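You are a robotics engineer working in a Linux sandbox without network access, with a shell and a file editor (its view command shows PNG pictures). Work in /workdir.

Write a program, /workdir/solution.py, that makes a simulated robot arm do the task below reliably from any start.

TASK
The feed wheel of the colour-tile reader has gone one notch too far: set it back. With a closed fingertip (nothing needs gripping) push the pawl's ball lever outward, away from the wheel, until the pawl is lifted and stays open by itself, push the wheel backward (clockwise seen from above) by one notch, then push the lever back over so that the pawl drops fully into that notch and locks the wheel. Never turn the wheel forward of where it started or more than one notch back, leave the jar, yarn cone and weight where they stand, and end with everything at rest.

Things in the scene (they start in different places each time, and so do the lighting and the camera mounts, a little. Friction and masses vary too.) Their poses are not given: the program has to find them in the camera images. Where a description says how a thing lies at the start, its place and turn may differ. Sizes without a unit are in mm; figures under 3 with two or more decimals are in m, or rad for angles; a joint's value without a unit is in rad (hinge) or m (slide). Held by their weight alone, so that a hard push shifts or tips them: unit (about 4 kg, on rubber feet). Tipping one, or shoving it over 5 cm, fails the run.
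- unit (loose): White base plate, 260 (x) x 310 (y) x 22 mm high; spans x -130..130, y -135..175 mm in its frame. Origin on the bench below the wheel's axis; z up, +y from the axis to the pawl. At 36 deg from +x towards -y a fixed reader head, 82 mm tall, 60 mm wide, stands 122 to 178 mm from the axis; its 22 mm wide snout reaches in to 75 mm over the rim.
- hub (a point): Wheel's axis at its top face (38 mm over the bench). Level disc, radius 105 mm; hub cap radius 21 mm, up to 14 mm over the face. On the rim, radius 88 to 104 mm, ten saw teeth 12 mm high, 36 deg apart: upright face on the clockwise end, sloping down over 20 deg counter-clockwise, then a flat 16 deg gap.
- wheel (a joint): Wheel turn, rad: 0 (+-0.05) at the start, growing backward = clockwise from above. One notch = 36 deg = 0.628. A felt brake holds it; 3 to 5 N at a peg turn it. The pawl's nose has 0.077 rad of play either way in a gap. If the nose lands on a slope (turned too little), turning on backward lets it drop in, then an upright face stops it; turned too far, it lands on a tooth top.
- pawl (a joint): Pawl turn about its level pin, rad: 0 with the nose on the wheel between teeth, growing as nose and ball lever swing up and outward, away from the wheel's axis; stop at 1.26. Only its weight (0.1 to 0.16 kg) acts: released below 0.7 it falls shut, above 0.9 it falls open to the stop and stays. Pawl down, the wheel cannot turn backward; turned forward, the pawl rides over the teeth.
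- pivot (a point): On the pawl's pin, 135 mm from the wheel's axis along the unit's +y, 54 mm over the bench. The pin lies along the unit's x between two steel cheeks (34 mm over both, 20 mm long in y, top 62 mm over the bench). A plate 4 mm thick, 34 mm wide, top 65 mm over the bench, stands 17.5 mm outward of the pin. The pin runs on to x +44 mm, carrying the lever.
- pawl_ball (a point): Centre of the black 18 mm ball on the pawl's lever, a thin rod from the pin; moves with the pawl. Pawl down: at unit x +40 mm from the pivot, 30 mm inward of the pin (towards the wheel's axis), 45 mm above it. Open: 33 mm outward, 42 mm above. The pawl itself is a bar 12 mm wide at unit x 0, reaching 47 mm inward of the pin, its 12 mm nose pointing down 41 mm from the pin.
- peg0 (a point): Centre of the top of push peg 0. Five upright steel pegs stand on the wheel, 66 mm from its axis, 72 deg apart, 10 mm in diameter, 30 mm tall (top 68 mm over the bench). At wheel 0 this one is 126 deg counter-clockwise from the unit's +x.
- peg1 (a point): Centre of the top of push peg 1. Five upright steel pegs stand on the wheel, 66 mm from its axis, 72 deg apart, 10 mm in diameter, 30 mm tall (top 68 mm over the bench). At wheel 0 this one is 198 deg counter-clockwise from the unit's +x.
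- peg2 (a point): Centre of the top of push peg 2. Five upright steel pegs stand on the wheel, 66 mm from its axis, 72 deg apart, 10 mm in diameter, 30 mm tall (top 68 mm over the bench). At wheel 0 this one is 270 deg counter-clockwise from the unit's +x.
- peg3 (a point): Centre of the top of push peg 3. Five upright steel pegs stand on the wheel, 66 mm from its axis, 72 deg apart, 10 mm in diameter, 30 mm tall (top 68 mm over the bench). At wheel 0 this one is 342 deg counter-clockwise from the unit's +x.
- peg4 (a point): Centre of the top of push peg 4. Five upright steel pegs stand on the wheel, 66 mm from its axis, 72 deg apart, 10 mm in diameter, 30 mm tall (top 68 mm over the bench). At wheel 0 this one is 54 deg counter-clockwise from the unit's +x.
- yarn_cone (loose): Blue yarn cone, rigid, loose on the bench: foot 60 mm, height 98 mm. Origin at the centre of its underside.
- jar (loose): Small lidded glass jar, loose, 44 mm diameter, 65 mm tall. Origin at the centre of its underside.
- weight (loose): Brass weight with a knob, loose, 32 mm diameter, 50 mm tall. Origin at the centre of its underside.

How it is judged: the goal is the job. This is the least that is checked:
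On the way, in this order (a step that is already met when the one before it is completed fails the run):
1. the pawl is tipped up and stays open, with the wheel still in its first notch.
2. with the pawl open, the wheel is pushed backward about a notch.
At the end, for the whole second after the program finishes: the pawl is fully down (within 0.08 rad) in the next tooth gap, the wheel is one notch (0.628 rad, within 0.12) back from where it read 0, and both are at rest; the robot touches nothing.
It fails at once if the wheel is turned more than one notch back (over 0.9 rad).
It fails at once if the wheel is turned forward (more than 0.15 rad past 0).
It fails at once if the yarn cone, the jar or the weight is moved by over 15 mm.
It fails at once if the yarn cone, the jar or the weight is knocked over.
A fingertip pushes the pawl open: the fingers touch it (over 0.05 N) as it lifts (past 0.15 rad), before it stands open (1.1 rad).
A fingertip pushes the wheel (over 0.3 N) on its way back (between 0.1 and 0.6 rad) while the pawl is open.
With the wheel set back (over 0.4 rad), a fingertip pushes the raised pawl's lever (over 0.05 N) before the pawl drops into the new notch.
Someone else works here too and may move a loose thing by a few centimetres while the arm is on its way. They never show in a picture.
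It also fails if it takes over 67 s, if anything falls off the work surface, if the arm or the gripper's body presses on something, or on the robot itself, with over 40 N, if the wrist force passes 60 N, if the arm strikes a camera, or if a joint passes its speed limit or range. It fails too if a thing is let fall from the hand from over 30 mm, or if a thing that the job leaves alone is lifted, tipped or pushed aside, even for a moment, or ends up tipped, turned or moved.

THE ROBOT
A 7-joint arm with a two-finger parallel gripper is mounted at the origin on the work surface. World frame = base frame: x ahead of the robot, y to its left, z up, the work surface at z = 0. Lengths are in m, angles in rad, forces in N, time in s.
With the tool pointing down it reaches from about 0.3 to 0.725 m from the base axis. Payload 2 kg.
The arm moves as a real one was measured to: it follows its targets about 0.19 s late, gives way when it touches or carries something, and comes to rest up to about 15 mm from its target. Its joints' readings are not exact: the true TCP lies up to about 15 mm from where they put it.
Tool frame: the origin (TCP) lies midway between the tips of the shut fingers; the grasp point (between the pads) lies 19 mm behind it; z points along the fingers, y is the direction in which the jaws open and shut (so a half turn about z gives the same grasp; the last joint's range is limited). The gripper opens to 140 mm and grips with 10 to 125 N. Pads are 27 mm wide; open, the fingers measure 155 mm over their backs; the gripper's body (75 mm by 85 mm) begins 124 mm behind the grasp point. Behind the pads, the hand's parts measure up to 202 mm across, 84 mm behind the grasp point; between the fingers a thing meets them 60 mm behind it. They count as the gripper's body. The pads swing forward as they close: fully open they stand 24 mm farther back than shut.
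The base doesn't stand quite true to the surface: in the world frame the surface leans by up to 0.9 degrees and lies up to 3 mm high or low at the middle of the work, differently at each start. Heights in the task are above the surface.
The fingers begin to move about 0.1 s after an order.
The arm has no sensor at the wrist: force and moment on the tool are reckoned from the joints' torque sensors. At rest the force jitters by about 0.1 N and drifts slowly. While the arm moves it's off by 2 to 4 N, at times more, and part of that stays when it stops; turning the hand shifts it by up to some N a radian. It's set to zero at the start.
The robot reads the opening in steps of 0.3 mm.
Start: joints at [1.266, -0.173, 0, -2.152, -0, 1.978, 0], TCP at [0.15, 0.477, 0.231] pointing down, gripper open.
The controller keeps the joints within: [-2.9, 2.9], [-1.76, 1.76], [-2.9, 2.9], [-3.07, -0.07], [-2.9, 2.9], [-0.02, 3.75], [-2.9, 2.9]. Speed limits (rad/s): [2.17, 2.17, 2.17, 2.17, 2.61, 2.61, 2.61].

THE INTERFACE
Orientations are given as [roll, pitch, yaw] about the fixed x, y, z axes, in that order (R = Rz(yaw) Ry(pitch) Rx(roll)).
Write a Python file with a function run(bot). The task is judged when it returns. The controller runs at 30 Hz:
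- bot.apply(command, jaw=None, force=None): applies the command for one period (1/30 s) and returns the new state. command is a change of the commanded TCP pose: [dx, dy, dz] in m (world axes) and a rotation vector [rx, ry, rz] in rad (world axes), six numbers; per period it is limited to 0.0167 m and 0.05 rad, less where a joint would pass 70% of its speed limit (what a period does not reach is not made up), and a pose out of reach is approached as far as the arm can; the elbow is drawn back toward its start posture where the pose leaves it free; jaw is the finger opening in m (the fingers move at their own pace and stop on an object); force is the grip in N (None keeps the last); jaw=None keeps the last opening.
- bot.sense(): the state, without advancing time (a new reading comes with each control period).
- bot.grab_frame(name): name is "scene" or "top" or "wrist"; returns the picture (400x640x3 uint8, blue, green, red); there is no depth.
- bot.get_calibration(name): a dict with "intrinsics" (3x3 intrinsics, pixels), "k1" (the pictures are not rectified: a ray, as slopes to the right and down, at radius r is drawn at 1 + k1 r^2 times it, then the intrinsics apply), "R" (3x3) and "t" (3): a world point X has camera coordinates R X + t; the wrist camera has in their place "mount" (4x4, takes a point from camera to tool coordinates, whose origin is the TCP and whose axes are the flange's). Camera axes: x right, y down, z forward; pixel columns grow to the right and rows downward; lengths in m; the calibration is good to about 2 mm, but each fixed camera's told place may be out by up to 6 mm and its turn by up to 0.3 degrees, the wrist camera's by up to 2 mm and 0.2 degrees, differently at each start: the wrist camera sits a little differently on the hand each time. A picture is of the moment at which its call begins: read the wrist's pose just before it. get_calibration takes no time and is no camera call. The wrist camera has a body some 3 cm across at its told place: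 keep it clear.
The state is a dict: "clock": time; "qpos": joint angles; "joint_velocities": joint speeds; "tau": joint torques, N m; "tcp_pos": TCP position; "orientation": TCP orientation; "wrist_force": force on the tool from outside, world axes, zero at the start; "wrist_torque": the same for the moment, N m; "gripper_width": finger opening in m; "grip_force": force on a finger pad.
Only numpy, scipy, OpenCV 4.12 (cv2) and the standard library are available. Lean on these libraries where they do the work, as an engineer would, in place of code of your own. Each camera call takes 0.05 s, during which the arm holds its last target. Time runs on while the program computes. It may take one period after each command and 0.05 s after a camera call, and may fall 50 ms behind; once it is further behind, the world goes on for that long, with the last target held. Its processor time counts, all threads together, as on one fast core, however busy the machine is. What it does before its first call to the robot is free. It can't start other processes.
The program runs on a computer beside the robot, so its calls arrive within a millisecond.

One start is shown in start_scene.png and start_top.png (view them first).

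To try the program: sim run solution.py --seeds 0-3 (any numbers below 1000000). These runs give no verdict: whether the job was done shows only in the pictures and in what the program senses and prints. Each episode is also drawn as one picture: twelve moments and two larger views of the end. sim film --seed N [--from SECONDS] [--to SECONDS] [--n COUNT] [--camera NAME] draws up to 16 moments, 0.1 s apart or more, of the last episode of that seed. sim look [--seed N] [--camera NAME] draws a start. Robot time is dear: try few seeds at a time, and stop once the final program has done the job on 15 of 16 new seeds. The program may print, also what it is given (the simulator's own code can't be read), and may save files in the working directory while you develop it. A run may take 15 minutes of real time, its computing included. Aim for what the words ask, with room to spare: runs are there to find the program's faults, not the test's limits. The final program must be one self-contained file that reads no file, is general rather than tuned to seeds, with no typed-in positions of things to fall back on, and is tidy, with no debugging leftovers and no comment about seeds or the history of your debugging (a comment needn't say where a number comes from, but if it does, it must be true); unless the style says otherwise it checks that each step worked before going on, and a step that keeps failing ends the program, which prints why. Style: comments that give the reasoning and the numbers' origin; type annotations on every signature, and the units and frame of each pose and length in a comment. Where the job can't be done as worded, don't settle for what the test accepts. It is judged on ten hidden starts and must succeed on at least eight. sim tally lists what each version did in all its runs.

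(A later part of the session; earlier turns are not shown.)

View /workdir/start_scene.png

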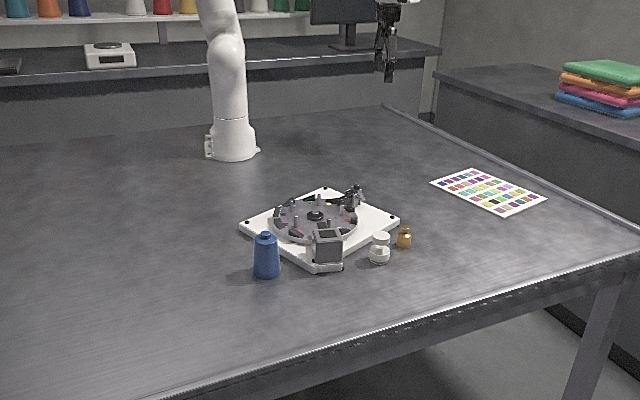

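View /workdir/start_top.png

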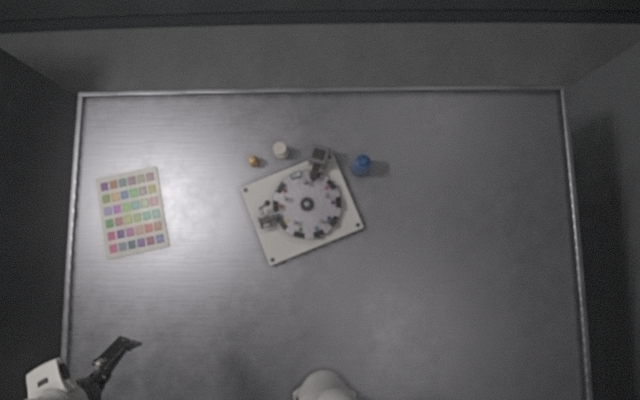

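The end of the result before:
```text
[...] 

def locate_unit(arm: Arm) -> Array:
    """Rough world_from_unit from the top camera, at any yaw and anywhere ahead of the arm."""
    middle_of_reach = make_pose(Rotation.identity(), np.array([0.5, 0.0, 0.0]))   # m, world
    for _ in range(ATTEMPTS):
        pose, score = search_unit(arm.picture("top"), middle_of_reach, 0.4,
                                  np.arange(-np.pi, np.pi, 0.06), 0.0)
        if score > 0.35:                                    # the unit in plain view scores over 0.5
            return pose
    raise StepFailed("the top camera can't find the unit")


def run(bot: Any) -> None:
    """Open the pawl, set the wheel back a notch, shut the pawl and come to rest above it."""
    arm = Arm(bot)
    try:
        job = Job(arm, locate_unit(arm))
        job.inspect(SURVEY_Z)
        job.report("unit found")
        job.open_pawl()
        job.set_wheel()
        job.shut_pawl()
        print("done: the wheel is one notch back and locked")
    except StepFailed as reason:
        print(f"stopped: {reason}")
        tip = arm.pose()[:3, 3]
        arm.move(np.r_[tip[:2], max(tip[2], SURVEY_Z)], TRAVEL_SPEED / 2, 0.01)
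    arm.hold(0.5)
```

```bash
cd /workdir; sim run solution.py --seeds 2000-2003 | tee final.log
```

```text
seed 2000: ran (40.93 s, 0.88 s of it while the program computed)
  peaks (forces smoothed over 0.04 s; joint_speed as a share of its limit): {'wrist_N': 4.49, 'joint_speed': 0.34}
  printed:
     5.1 s  unit found: wheel -0.013 rad, pawl 0.000 rad
    11.9 s  lever pushed outward: wheel -0.013 rad, pawl 1.248 rad
    30.4 s  wheel pushed: wheel 0.618 rad, pawl 1.253 rad
    39.1 s  lever pushed back: wheel 0.618 rad, pawl -0.005 rad
    done: the wheel is one notch back and locked
seed 2001: ran (38.96 s, 0.88 s of it while the program computed)
  peaks (forces smoothed over 0.04 s; joint_speed as a share of its limit): {'wrist_N': 5.73, 'joint_speed': 0.37}
  printed:
     3.8 s  unit found: wheel 0.000 rad, pawl 0.005 rad
    11.3 s  lever pushed outward: wheel -0.001 rad, pawl 1.245 rad
    29.1 s  wheel pushed: wheel 0.636 rad, pawl 1.248 rad
    37.2 s  lever pushed back: wheel 0.638 rad, pawl 0.000 rad
    done: the wheel is one notch back and locked
seed 2002: ran (38.84 s, 0.79 s of it while the program computed)
  peaks (forces smoothed over 0.04 s; joint_speed as a share of its limit): {'wrist_N': 5.39, 'joint_speed': 0.36}
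  printed:
     3.5 s  unit found: wheel -0.005 rad, pawl 0.008 rad
    11.1 s  lever pushed outward: wheel -0.006 rad, pawl 1.263 rad
    28.2 s  wheel pushed: wheel 0.626 rad, pawl 1.258 rad
    37.0 s  lever pushed back: wheel 0.627 rad, pawl 0.000 rad
    done: the wheel is one notch back and locked
seed 2003: ran (40.68 s, 1.0 s of it while the program computed)
  peaks (forces smoothed over 0.04 s; joint_speed as a share of its limit): {'wrist_N': 5.89, 'joint_speed': 0.36}
  printed:
     3.9 s  unit found: wheel -0.049 rad, pawl 0.003 rad
    14.2 s  lever pushed outward: wheel -0.049 rad, pawl 1.260 rad
    31.9 s  wheel pushed: wheel 0.635 rad, pawl 1.263 rad
    38.9 s  lever pushed back: wheel 0.634 rad, pawl 0.000 rad
    done: the wheel is one notch back and locked
seed 2000 drawn, picture: /workdir/pics/film_14_2000.png
seed 2001 drawn, picture: /workdir/pics/film_14_2001.png
seed 2002 drawn, picture: /workdir/pics/film_14_2002.png
seed 2003 drawn, picture: /workdir/pics/film_14_2003.png
4 run
```

View /workdir/pics/film_14_2003.png

```bash
cd /workdir; sim film --seed 2000 --from 6.5 --to 38 --n 16 --camera wrist; sim run solution.py --seeds 2004-2009 | tee -a final.log
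```

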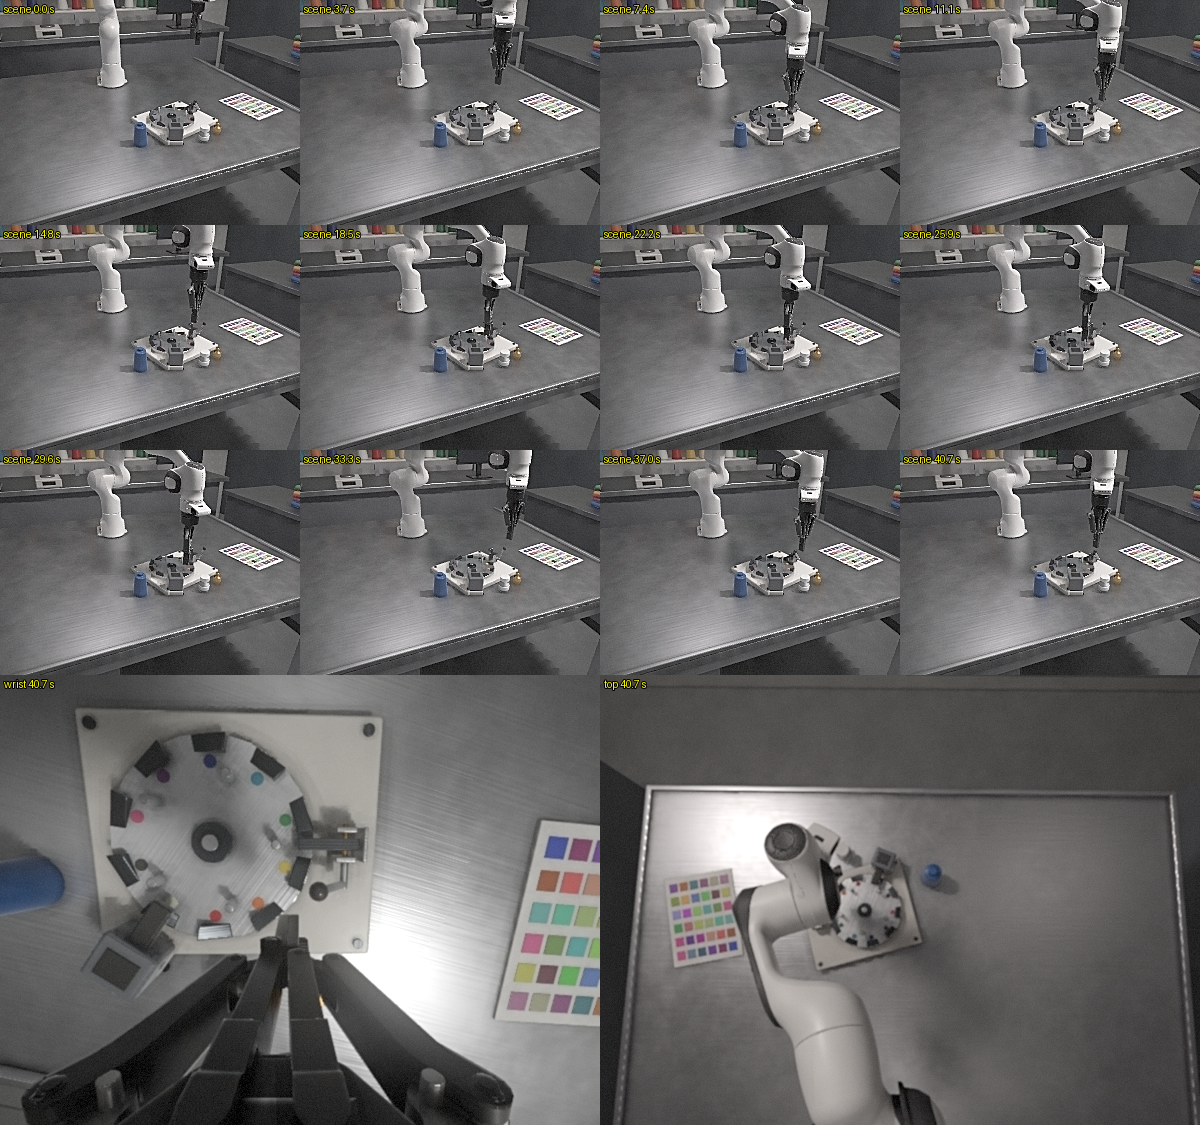

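```text
picture: /workdir/pics/part_0_2000.png
seed 2004: ran (40.08 s, 0.62 s of it while the program computed)
  peaks (forces smoothed over 0.04 s; joint_speed as a share of its limit): {'wrist_N': 4.87, 'joint_speed': 0.36}
  printed:
     4.1 s  unit found: wheel -0.019 rad, pawl -0.005 rad
    13.9 s  lever pushed outward: wheel -0.019 rad, pawl 1.250 rad
    31.6 s  wheel pushed: wheel 0.621 rad, pawl 1.255 rad
    38.3 s  lever pushed back: wheel 0.621 rad, pawl -0.012 rad
    done: the wheel is one notch back and locked
seed 2005: ran (39.59 s, 0.64 s of it while the program computed)
  peaks (forces smoothed over 0.04 s; joint_speed as a share of its limit): {'wrist_N': 5.62, 'joint_speed': 0.38}
  printed:
     3.5 s  unit found: wheel -0.030 rad, pawl 0.023 rad
    12.0 s  lever pushed outward: wheel -0.029 rad, pawl 1.280 rad
    30.0 s  wheel pushed: wheel 0.614 rad, pawl 1.278 rad
    37.8 s  lever pushed back: wheel 0.614 rad, pawl 0.013 rad
    done: the wheel is one notch back and locked
seed 2006: ran (38.47 s, 0.45 s of it while the program computed)
  peaks (forces smoothed over 0.04 s; joint_speed as a share of its limit): {'wrist_N': 5.54, 'joint_speed': 0.37}
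  printed:
     3.9 s  unit found: wheel 0.038 rad, pawl -0.007 rad
    12.7 s  lever pushed outward: wheel 0.039 rad, pawl 1.253 rad
    30.2 s  wheel pushed: wheel 0.629 rad, pawl 1.253 rad
    36.7 s  lever pushed back: wheel 0.629 rad, pawl -0.007 rad
    done: the wheel is one notch back and locked
seed 2007: ran (38.82 s, 0.63 s of it while the program computed)
  peaks (forces smoothed over 0.04 s; joint_speed as a share of its limit): {'wrist_N': 6.26, 'joint_speed': 0.38}
  printed:
     3.6 s  unit found: wheel 0.028 rad, pawl 0.010 rad
    11.4 s  lever pushed outward: wheel 0.028 rad, pawl 1.273 rad
    29.2 s  wheel pushed: wheel 0.624 rad, pawl 1.270 rad
    37.0 s  lever pushed back: wheel 0.623 rad, pawl 0.003 rad
    done: the wheel is one notch back and locked
seed 2008: ran (40.01 s, 0.69 s of it while the program computed)
  peaks (forces smoothed over 0.04 s; joint_speed as a share of its limit): {'wrist_N': 5.62, 'joint_speed': 0.36}
  printed:
     4.0 s  unit found: wheel 0.006 rad, pawl 0.005 rad
    11.2 s  lever pushed outward: wheel 0.005 rad, pawl 1.245 rad
    29.4 s  wheel pushed: wheel 0.622 rad, pawl 1.250 rad
    38.2 s  lever pushed back: wheel 0.624 rad, pawl -0.002 rad
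    done: the wheel is one notch back and locked
seed 2009: ran (38.7 s, 0.68 s of it while the program computed)
  peaks (forces smoothed over 0.04 s; joint_speed as a share of its limit): {'wrist_N': 5.92, 'joint_speed': 0.37}
  printed:
     4.0 s  unit found: wheel -0.041 rad, pawl 0.005 rad
    12.2 s  lever pushed outward: wheel -0.041 rad, pawl 1.268 rad
    29.8 s  wheel pushed: wheel 0.626 rad, pawl 1.263 rad
    36.9 s  lever pushed back: wheel 0.626 rad, pawl 0.000 rad
    done: the wheel is one notch back and locked
seed 2004 drawn, picture: /workdir/pics/film_20_2004.png
seed 2005 drawn, picture: /workdir/pics/film_20_2005.png
seed 2006 drawn, picture: /workdir/pics/film_20_2006.png
seed 2007 drawn, picture: /workdir/pics/film_20_2007.png
seed 2008 drawn, picture: /workdir/pics/film_20_2008.png
seed 2009 drawn, picture: /workdir/pics/film_20_2009.png
6 run
```

```bash
cd /workdir; sim run solution.py --seeds 2010-2015 | tee -a final.log; python3 - <<'E'
import cv2,numpy as np,glob
W=[];S=[]
for s in range(2000,2016):
    im=cv2.imread(glob.glob(f'pics/film_*_{s}.png')[0]);w=im[690:1010,40:440].copy();cv2.putText(w,str(s),(5,20),0,.7,(0,255,255),2);W.append(w)
    a=im[70:190,60:260];b=im[520:640,960:1160];x=cv2.resize(np.hstack([a,b]),None,fx=1.15,fy=1.15);cv2.putText(x,str(s),(5,15),0,.5,(0,255,255),1);S.append(x)
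cv2.imwrite('m.png',np.vstack([np.hstack(W[i:i+4]) for i in range(0,16,4)]))
cv2.imwrite('m2.png',np.vstack([np.hstack(S[i:i+4]) for i in range(0,16,4)]))
E
sim tally
```

View /workdir/m.png

View /workdir/m2.png

View /workdir/pics/part_0_2000.png

```text
seed 2010: ran (39.85 s, 0.97 s of it while the program computed)
  peaks (forces smoothed over 0.04 s; joint_speed as a share of its limit): {'wrist_N': 4.86, 'joint_speed': 0.35}
  printed:
     4.3 s  unit found: wheel 0.033 rad, pawl 0.003 rad
    11.1 s  lever pushed outward: wheel 0.032 rad, pawl 1.258 rad
    29.4 s  wheel pushed: wheel 0.624 rad, pawl 1.258 rad
    38.0 s  lever pushed back: wheel 0.622 rad, pawl -0.002 rad
    done: the wheel is one notch back and locked
seed 2011: ran (39.18 s, 0.66 s of it while the program computed)
  peaks (forces smoothed over 0.04 s; joint_speed as a share of its limit): {'wrist_N': 5.5, 'joint_speed': 0.37}
  printed:
     4.3 s  unit found: wheel 0.042 rad, pawl 0.003 rad
    11.0 s  lever pushed outward: wheel 0.042 rad, pawl 1.285 rad
    28.4 s  wheel pushed: wheel 0.623 rad, pawl 1.275 rad
    37.4 s  lever pushed back: wheel 0.623 rad, pawl 0.003 rad
    done: the wheel is one notch back and locked
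seed 2012: ran (36.48 s, 0.8 s of it while the program computed)
  peaks (forces smoothed over 0.04 s; joint_speed as a share of its limit): {'wrist_N': 5.66, 'joint_speed': 0.37}
  printed:
     3.8 s  unit found: wheel -0.048 rad, pawl -0.002 rad
    11.1 s  lever pushed outward: wheel -0.048 rad, pawl 1.250 rad
    27.7 s  wheel pushed: wheel 0.621 rad, pawl 1.255 rad
    34.7 s  lever pushed back: wheel 0.621 rad, pawl -0.005 rad
    done: the wheel is one notch back and locked
seed 2013: ran (39.06 s, 0.91 s of it while the program computed)
  peaks (forces smoothed over 0.04 s; joint_speed as a share of its limit): {'wrist_N': 5.84, 'joint_speed': 0.36}
  printed:
     4.7 s  unit found: wheel 0.007 rad, pawl 0.025 rad
    11.4 s  lever pushed outward: wheel 0.008 rad, pawl 1.285 rad
    29.2 s  wheel pushed: wheel 0.641 rad, pawl 1.288 rad
    37.3 s  lever pushed back: wheel 0.640 rad, pawl 0.018 rad
    done: the wheel is one notch back and locked
seed 2014: ran (39.13 s, 0.68 s of it while the program computed)
  peaks (forces smoothed over 0.04 s; joint_speed as a share of its limit): {'wrist_N': 5.99, 'joint_speed': 0.36}
  printed:
     3.8 s  unit found: wheel -0.015 rad, pawl 0.008 rad
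    12.8 s  lever pushed outward: wheel -0.015 rad, pawl 1.270 rad
    30.3 s  wheel pushed: wheel 0.639 rad, pawl 1.260 rad
    37.3 s  lever pushed back: wheel 0.639 rad, pawl -0.002 rad
    done: the wheel is one notch back and locked
seed 2015: ran (39.0 s, 0.62 s of it while the program computed)
  peaks (forces smoothed over 0.04 s; joint_speed as a share of its limit): {'wrist_N': 5.09, 'joint_speed': 0.37}
  printed:
     4.0 s  unit found: wheel 0.048 rad, pawl 0.013 rad
    11.8 s  lever pushed outward: wheel 0.049 rad, pawl 1.265 rad
    29.2 s  wheel pushed: wheel 0.619 rad, pawl 1.268 rad
    37.2 s  lever pushed back: wheel 0.619 rad, pawl 0.000 rad
    done: the wheel is one notch back and locked
seed 2010 drawn, picture: /workdir/pics/film_26_2010.png
seed 2011 drawn, picture: /workdir/pics/film_26_2011.png
seed 2012 drawn, picture: /workdir/pics/film_26_2012.png
seed 2013 drawn, picture: /workdir/pics/film_26_2013.png
seed 2014 drawn, picture: /workdir/pics/film_26_2014.png
seed 2015 drawn, picture: /workdir/pics/film_26_2015.png
6 run
version 1, probe.py: 1 runs, on seeds 1; peak wrist force 1 N, highest fall 0 mm, largest shift of a thing to be left alone 0 mm
version 2, dev.py: 1 runs, on seeds 1; peak wrist force 2 N, highest fall 0 mm, largest shift of a thing to be left alone 0 mm
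version 3, dev.py: 2 runs, on seeds 2-3; peak wrist force 6 N, highest fall 0 mm, largest shift of a thing to be left alone 0 mm
version 4, dev.py: 4 runs, on seeds 112,156-158; peak wrist force 6 N, highest fall 0 mm, largest shift of a thing to be left alone 0 mm
version 5, dev_a.py: 1 runs, on seeds 156; peak wrist force 5 N, highest fall 0 mm, largest shift of a thing to be left alone 0 mm
version 6, dev_b.py: 1 runs, on seeds 5; peak wrist force 7 N, highest fall 0 mm, largest shift of a thing to be left alone 0 mm
version 7, solution.py as it stands: 16 runs, on seeds 2000-2015; peak wrist force 6 N, highest fall 0 mm, largest shift of a thing to be left alone 0 mm
```

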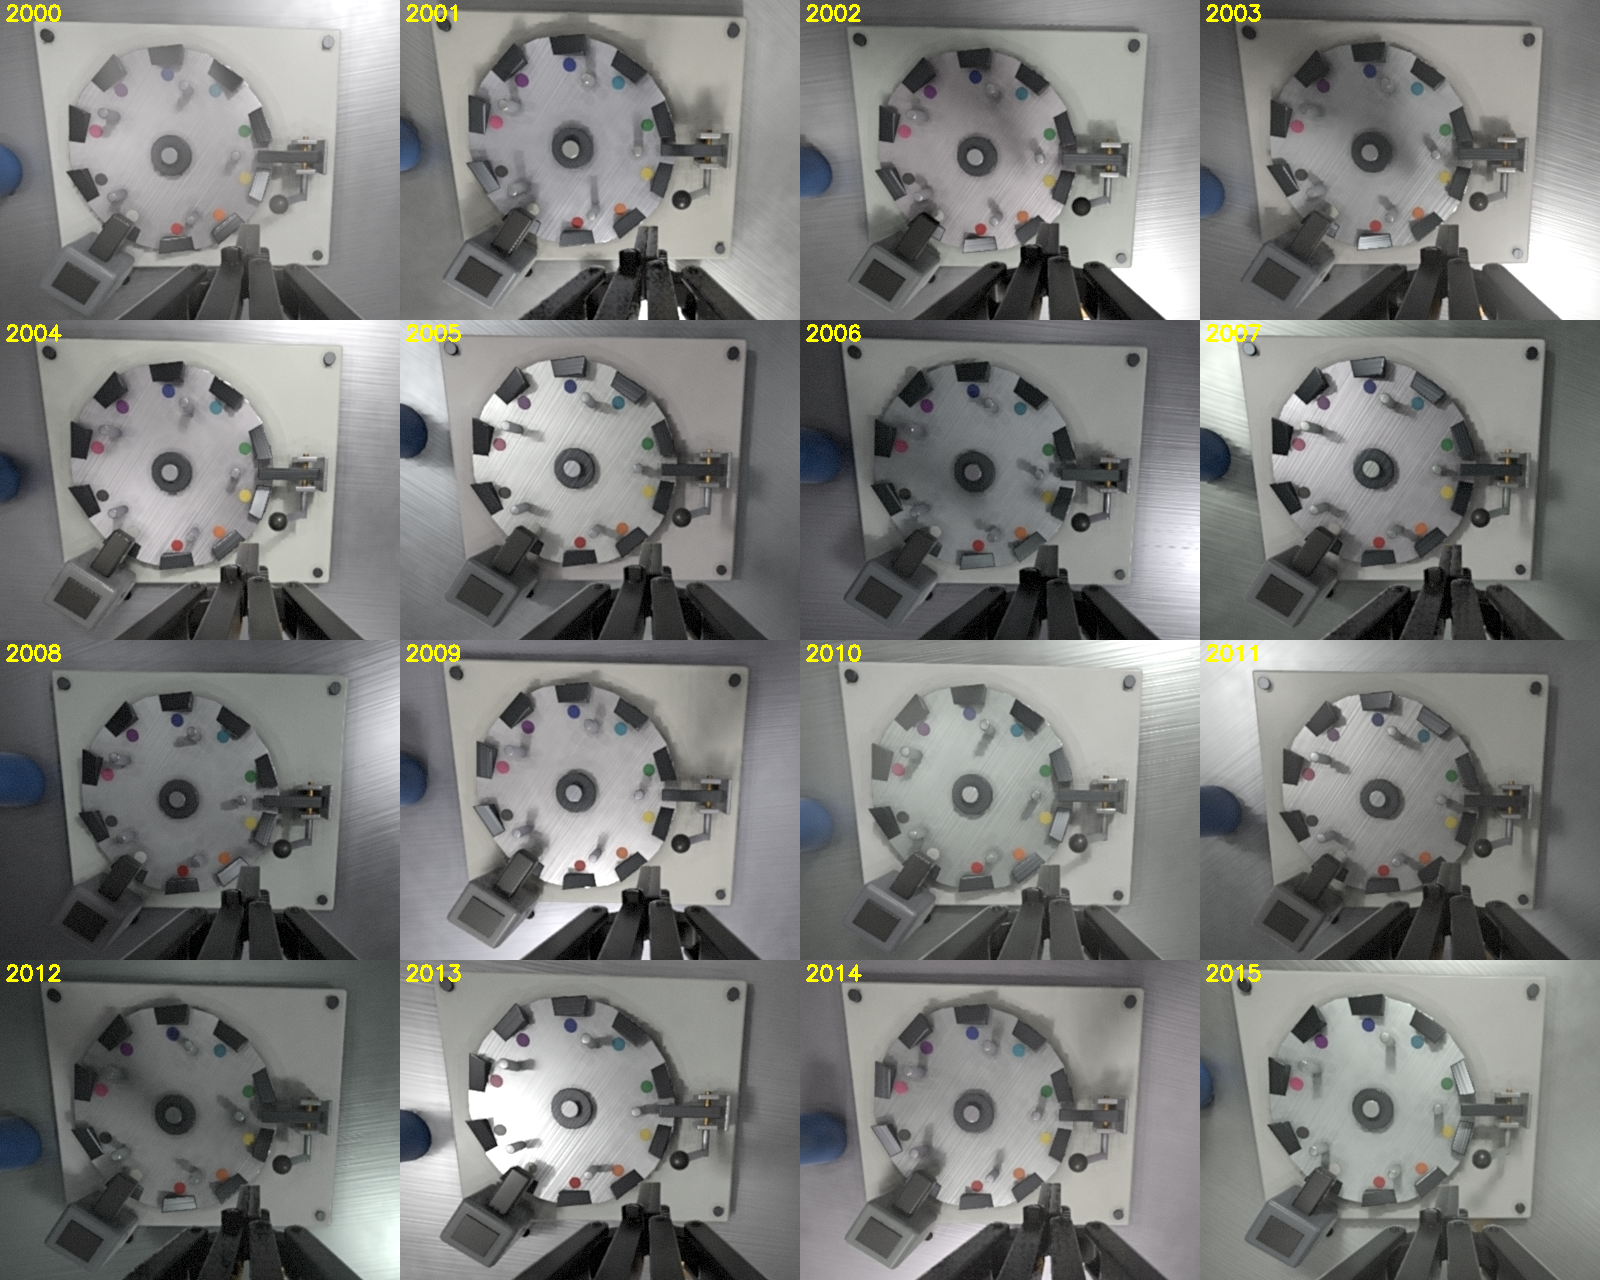

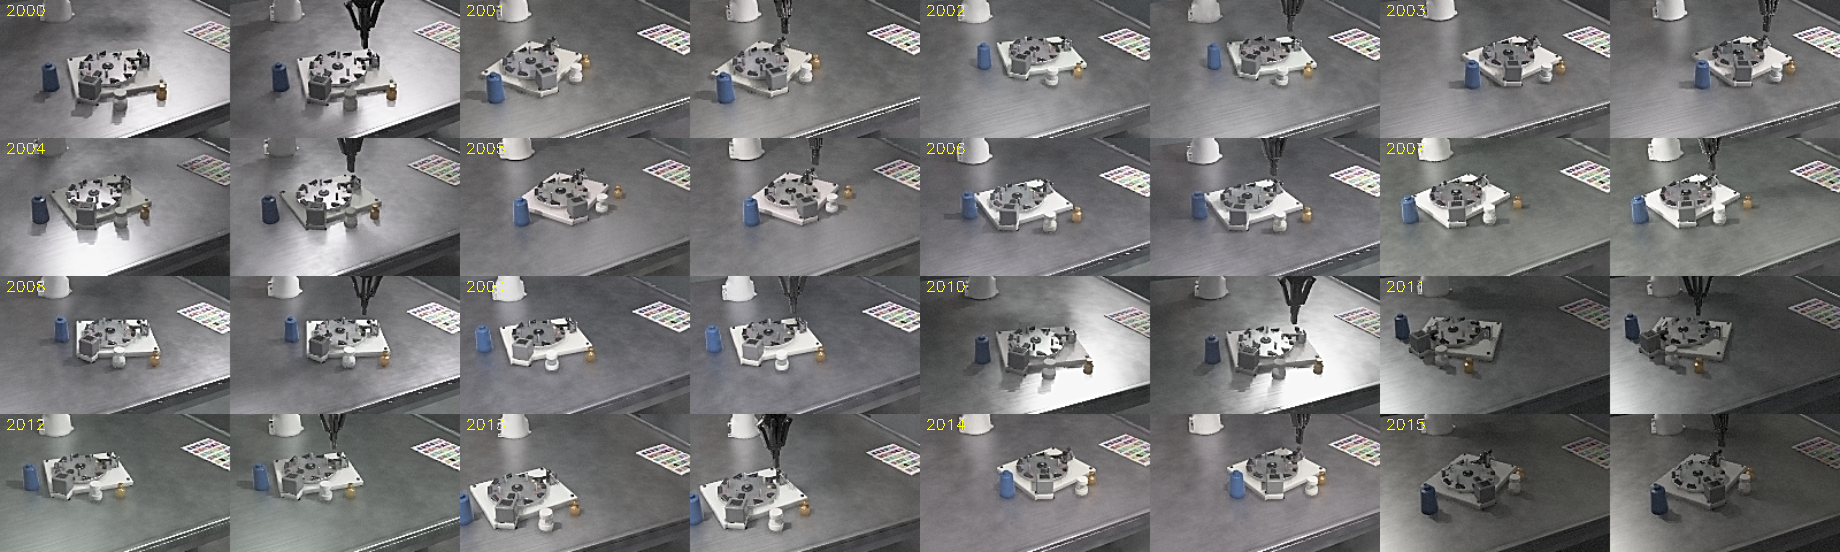

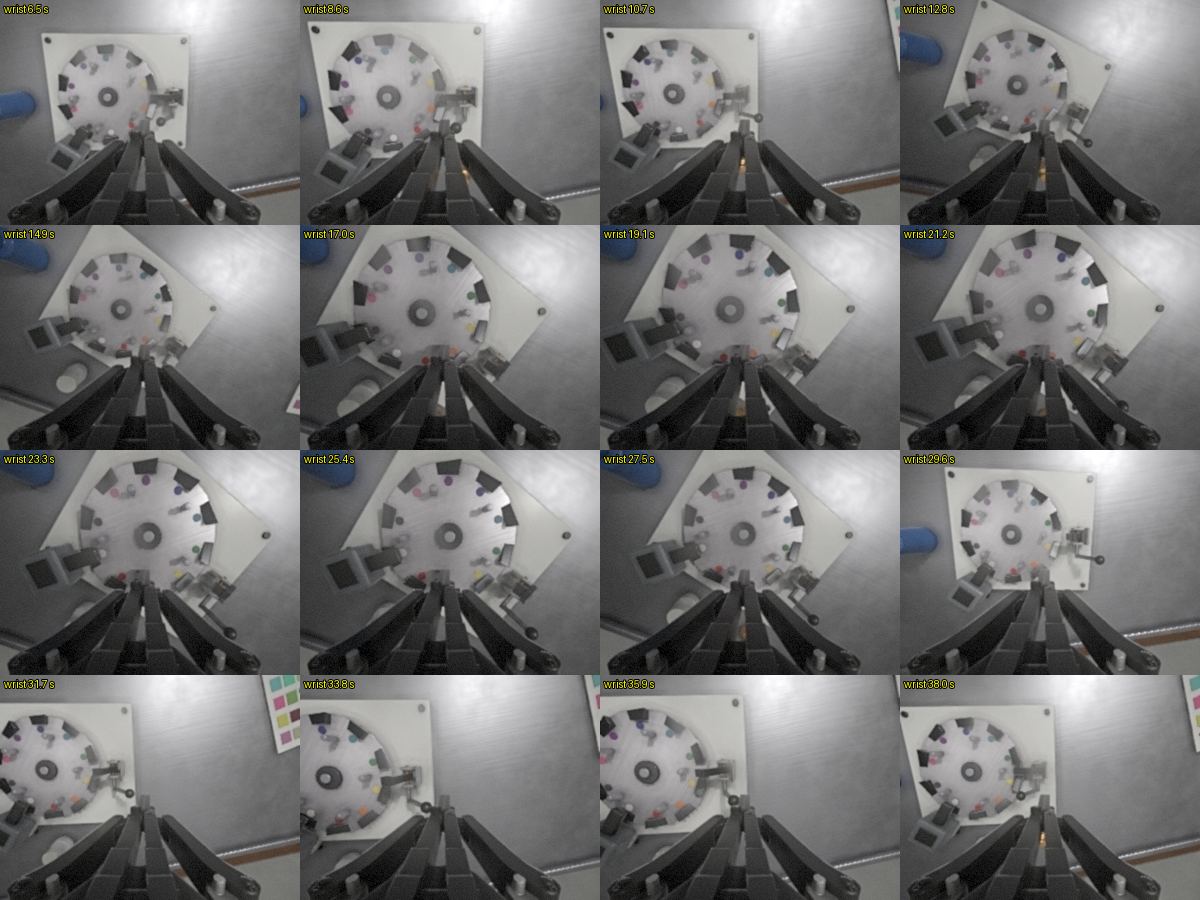

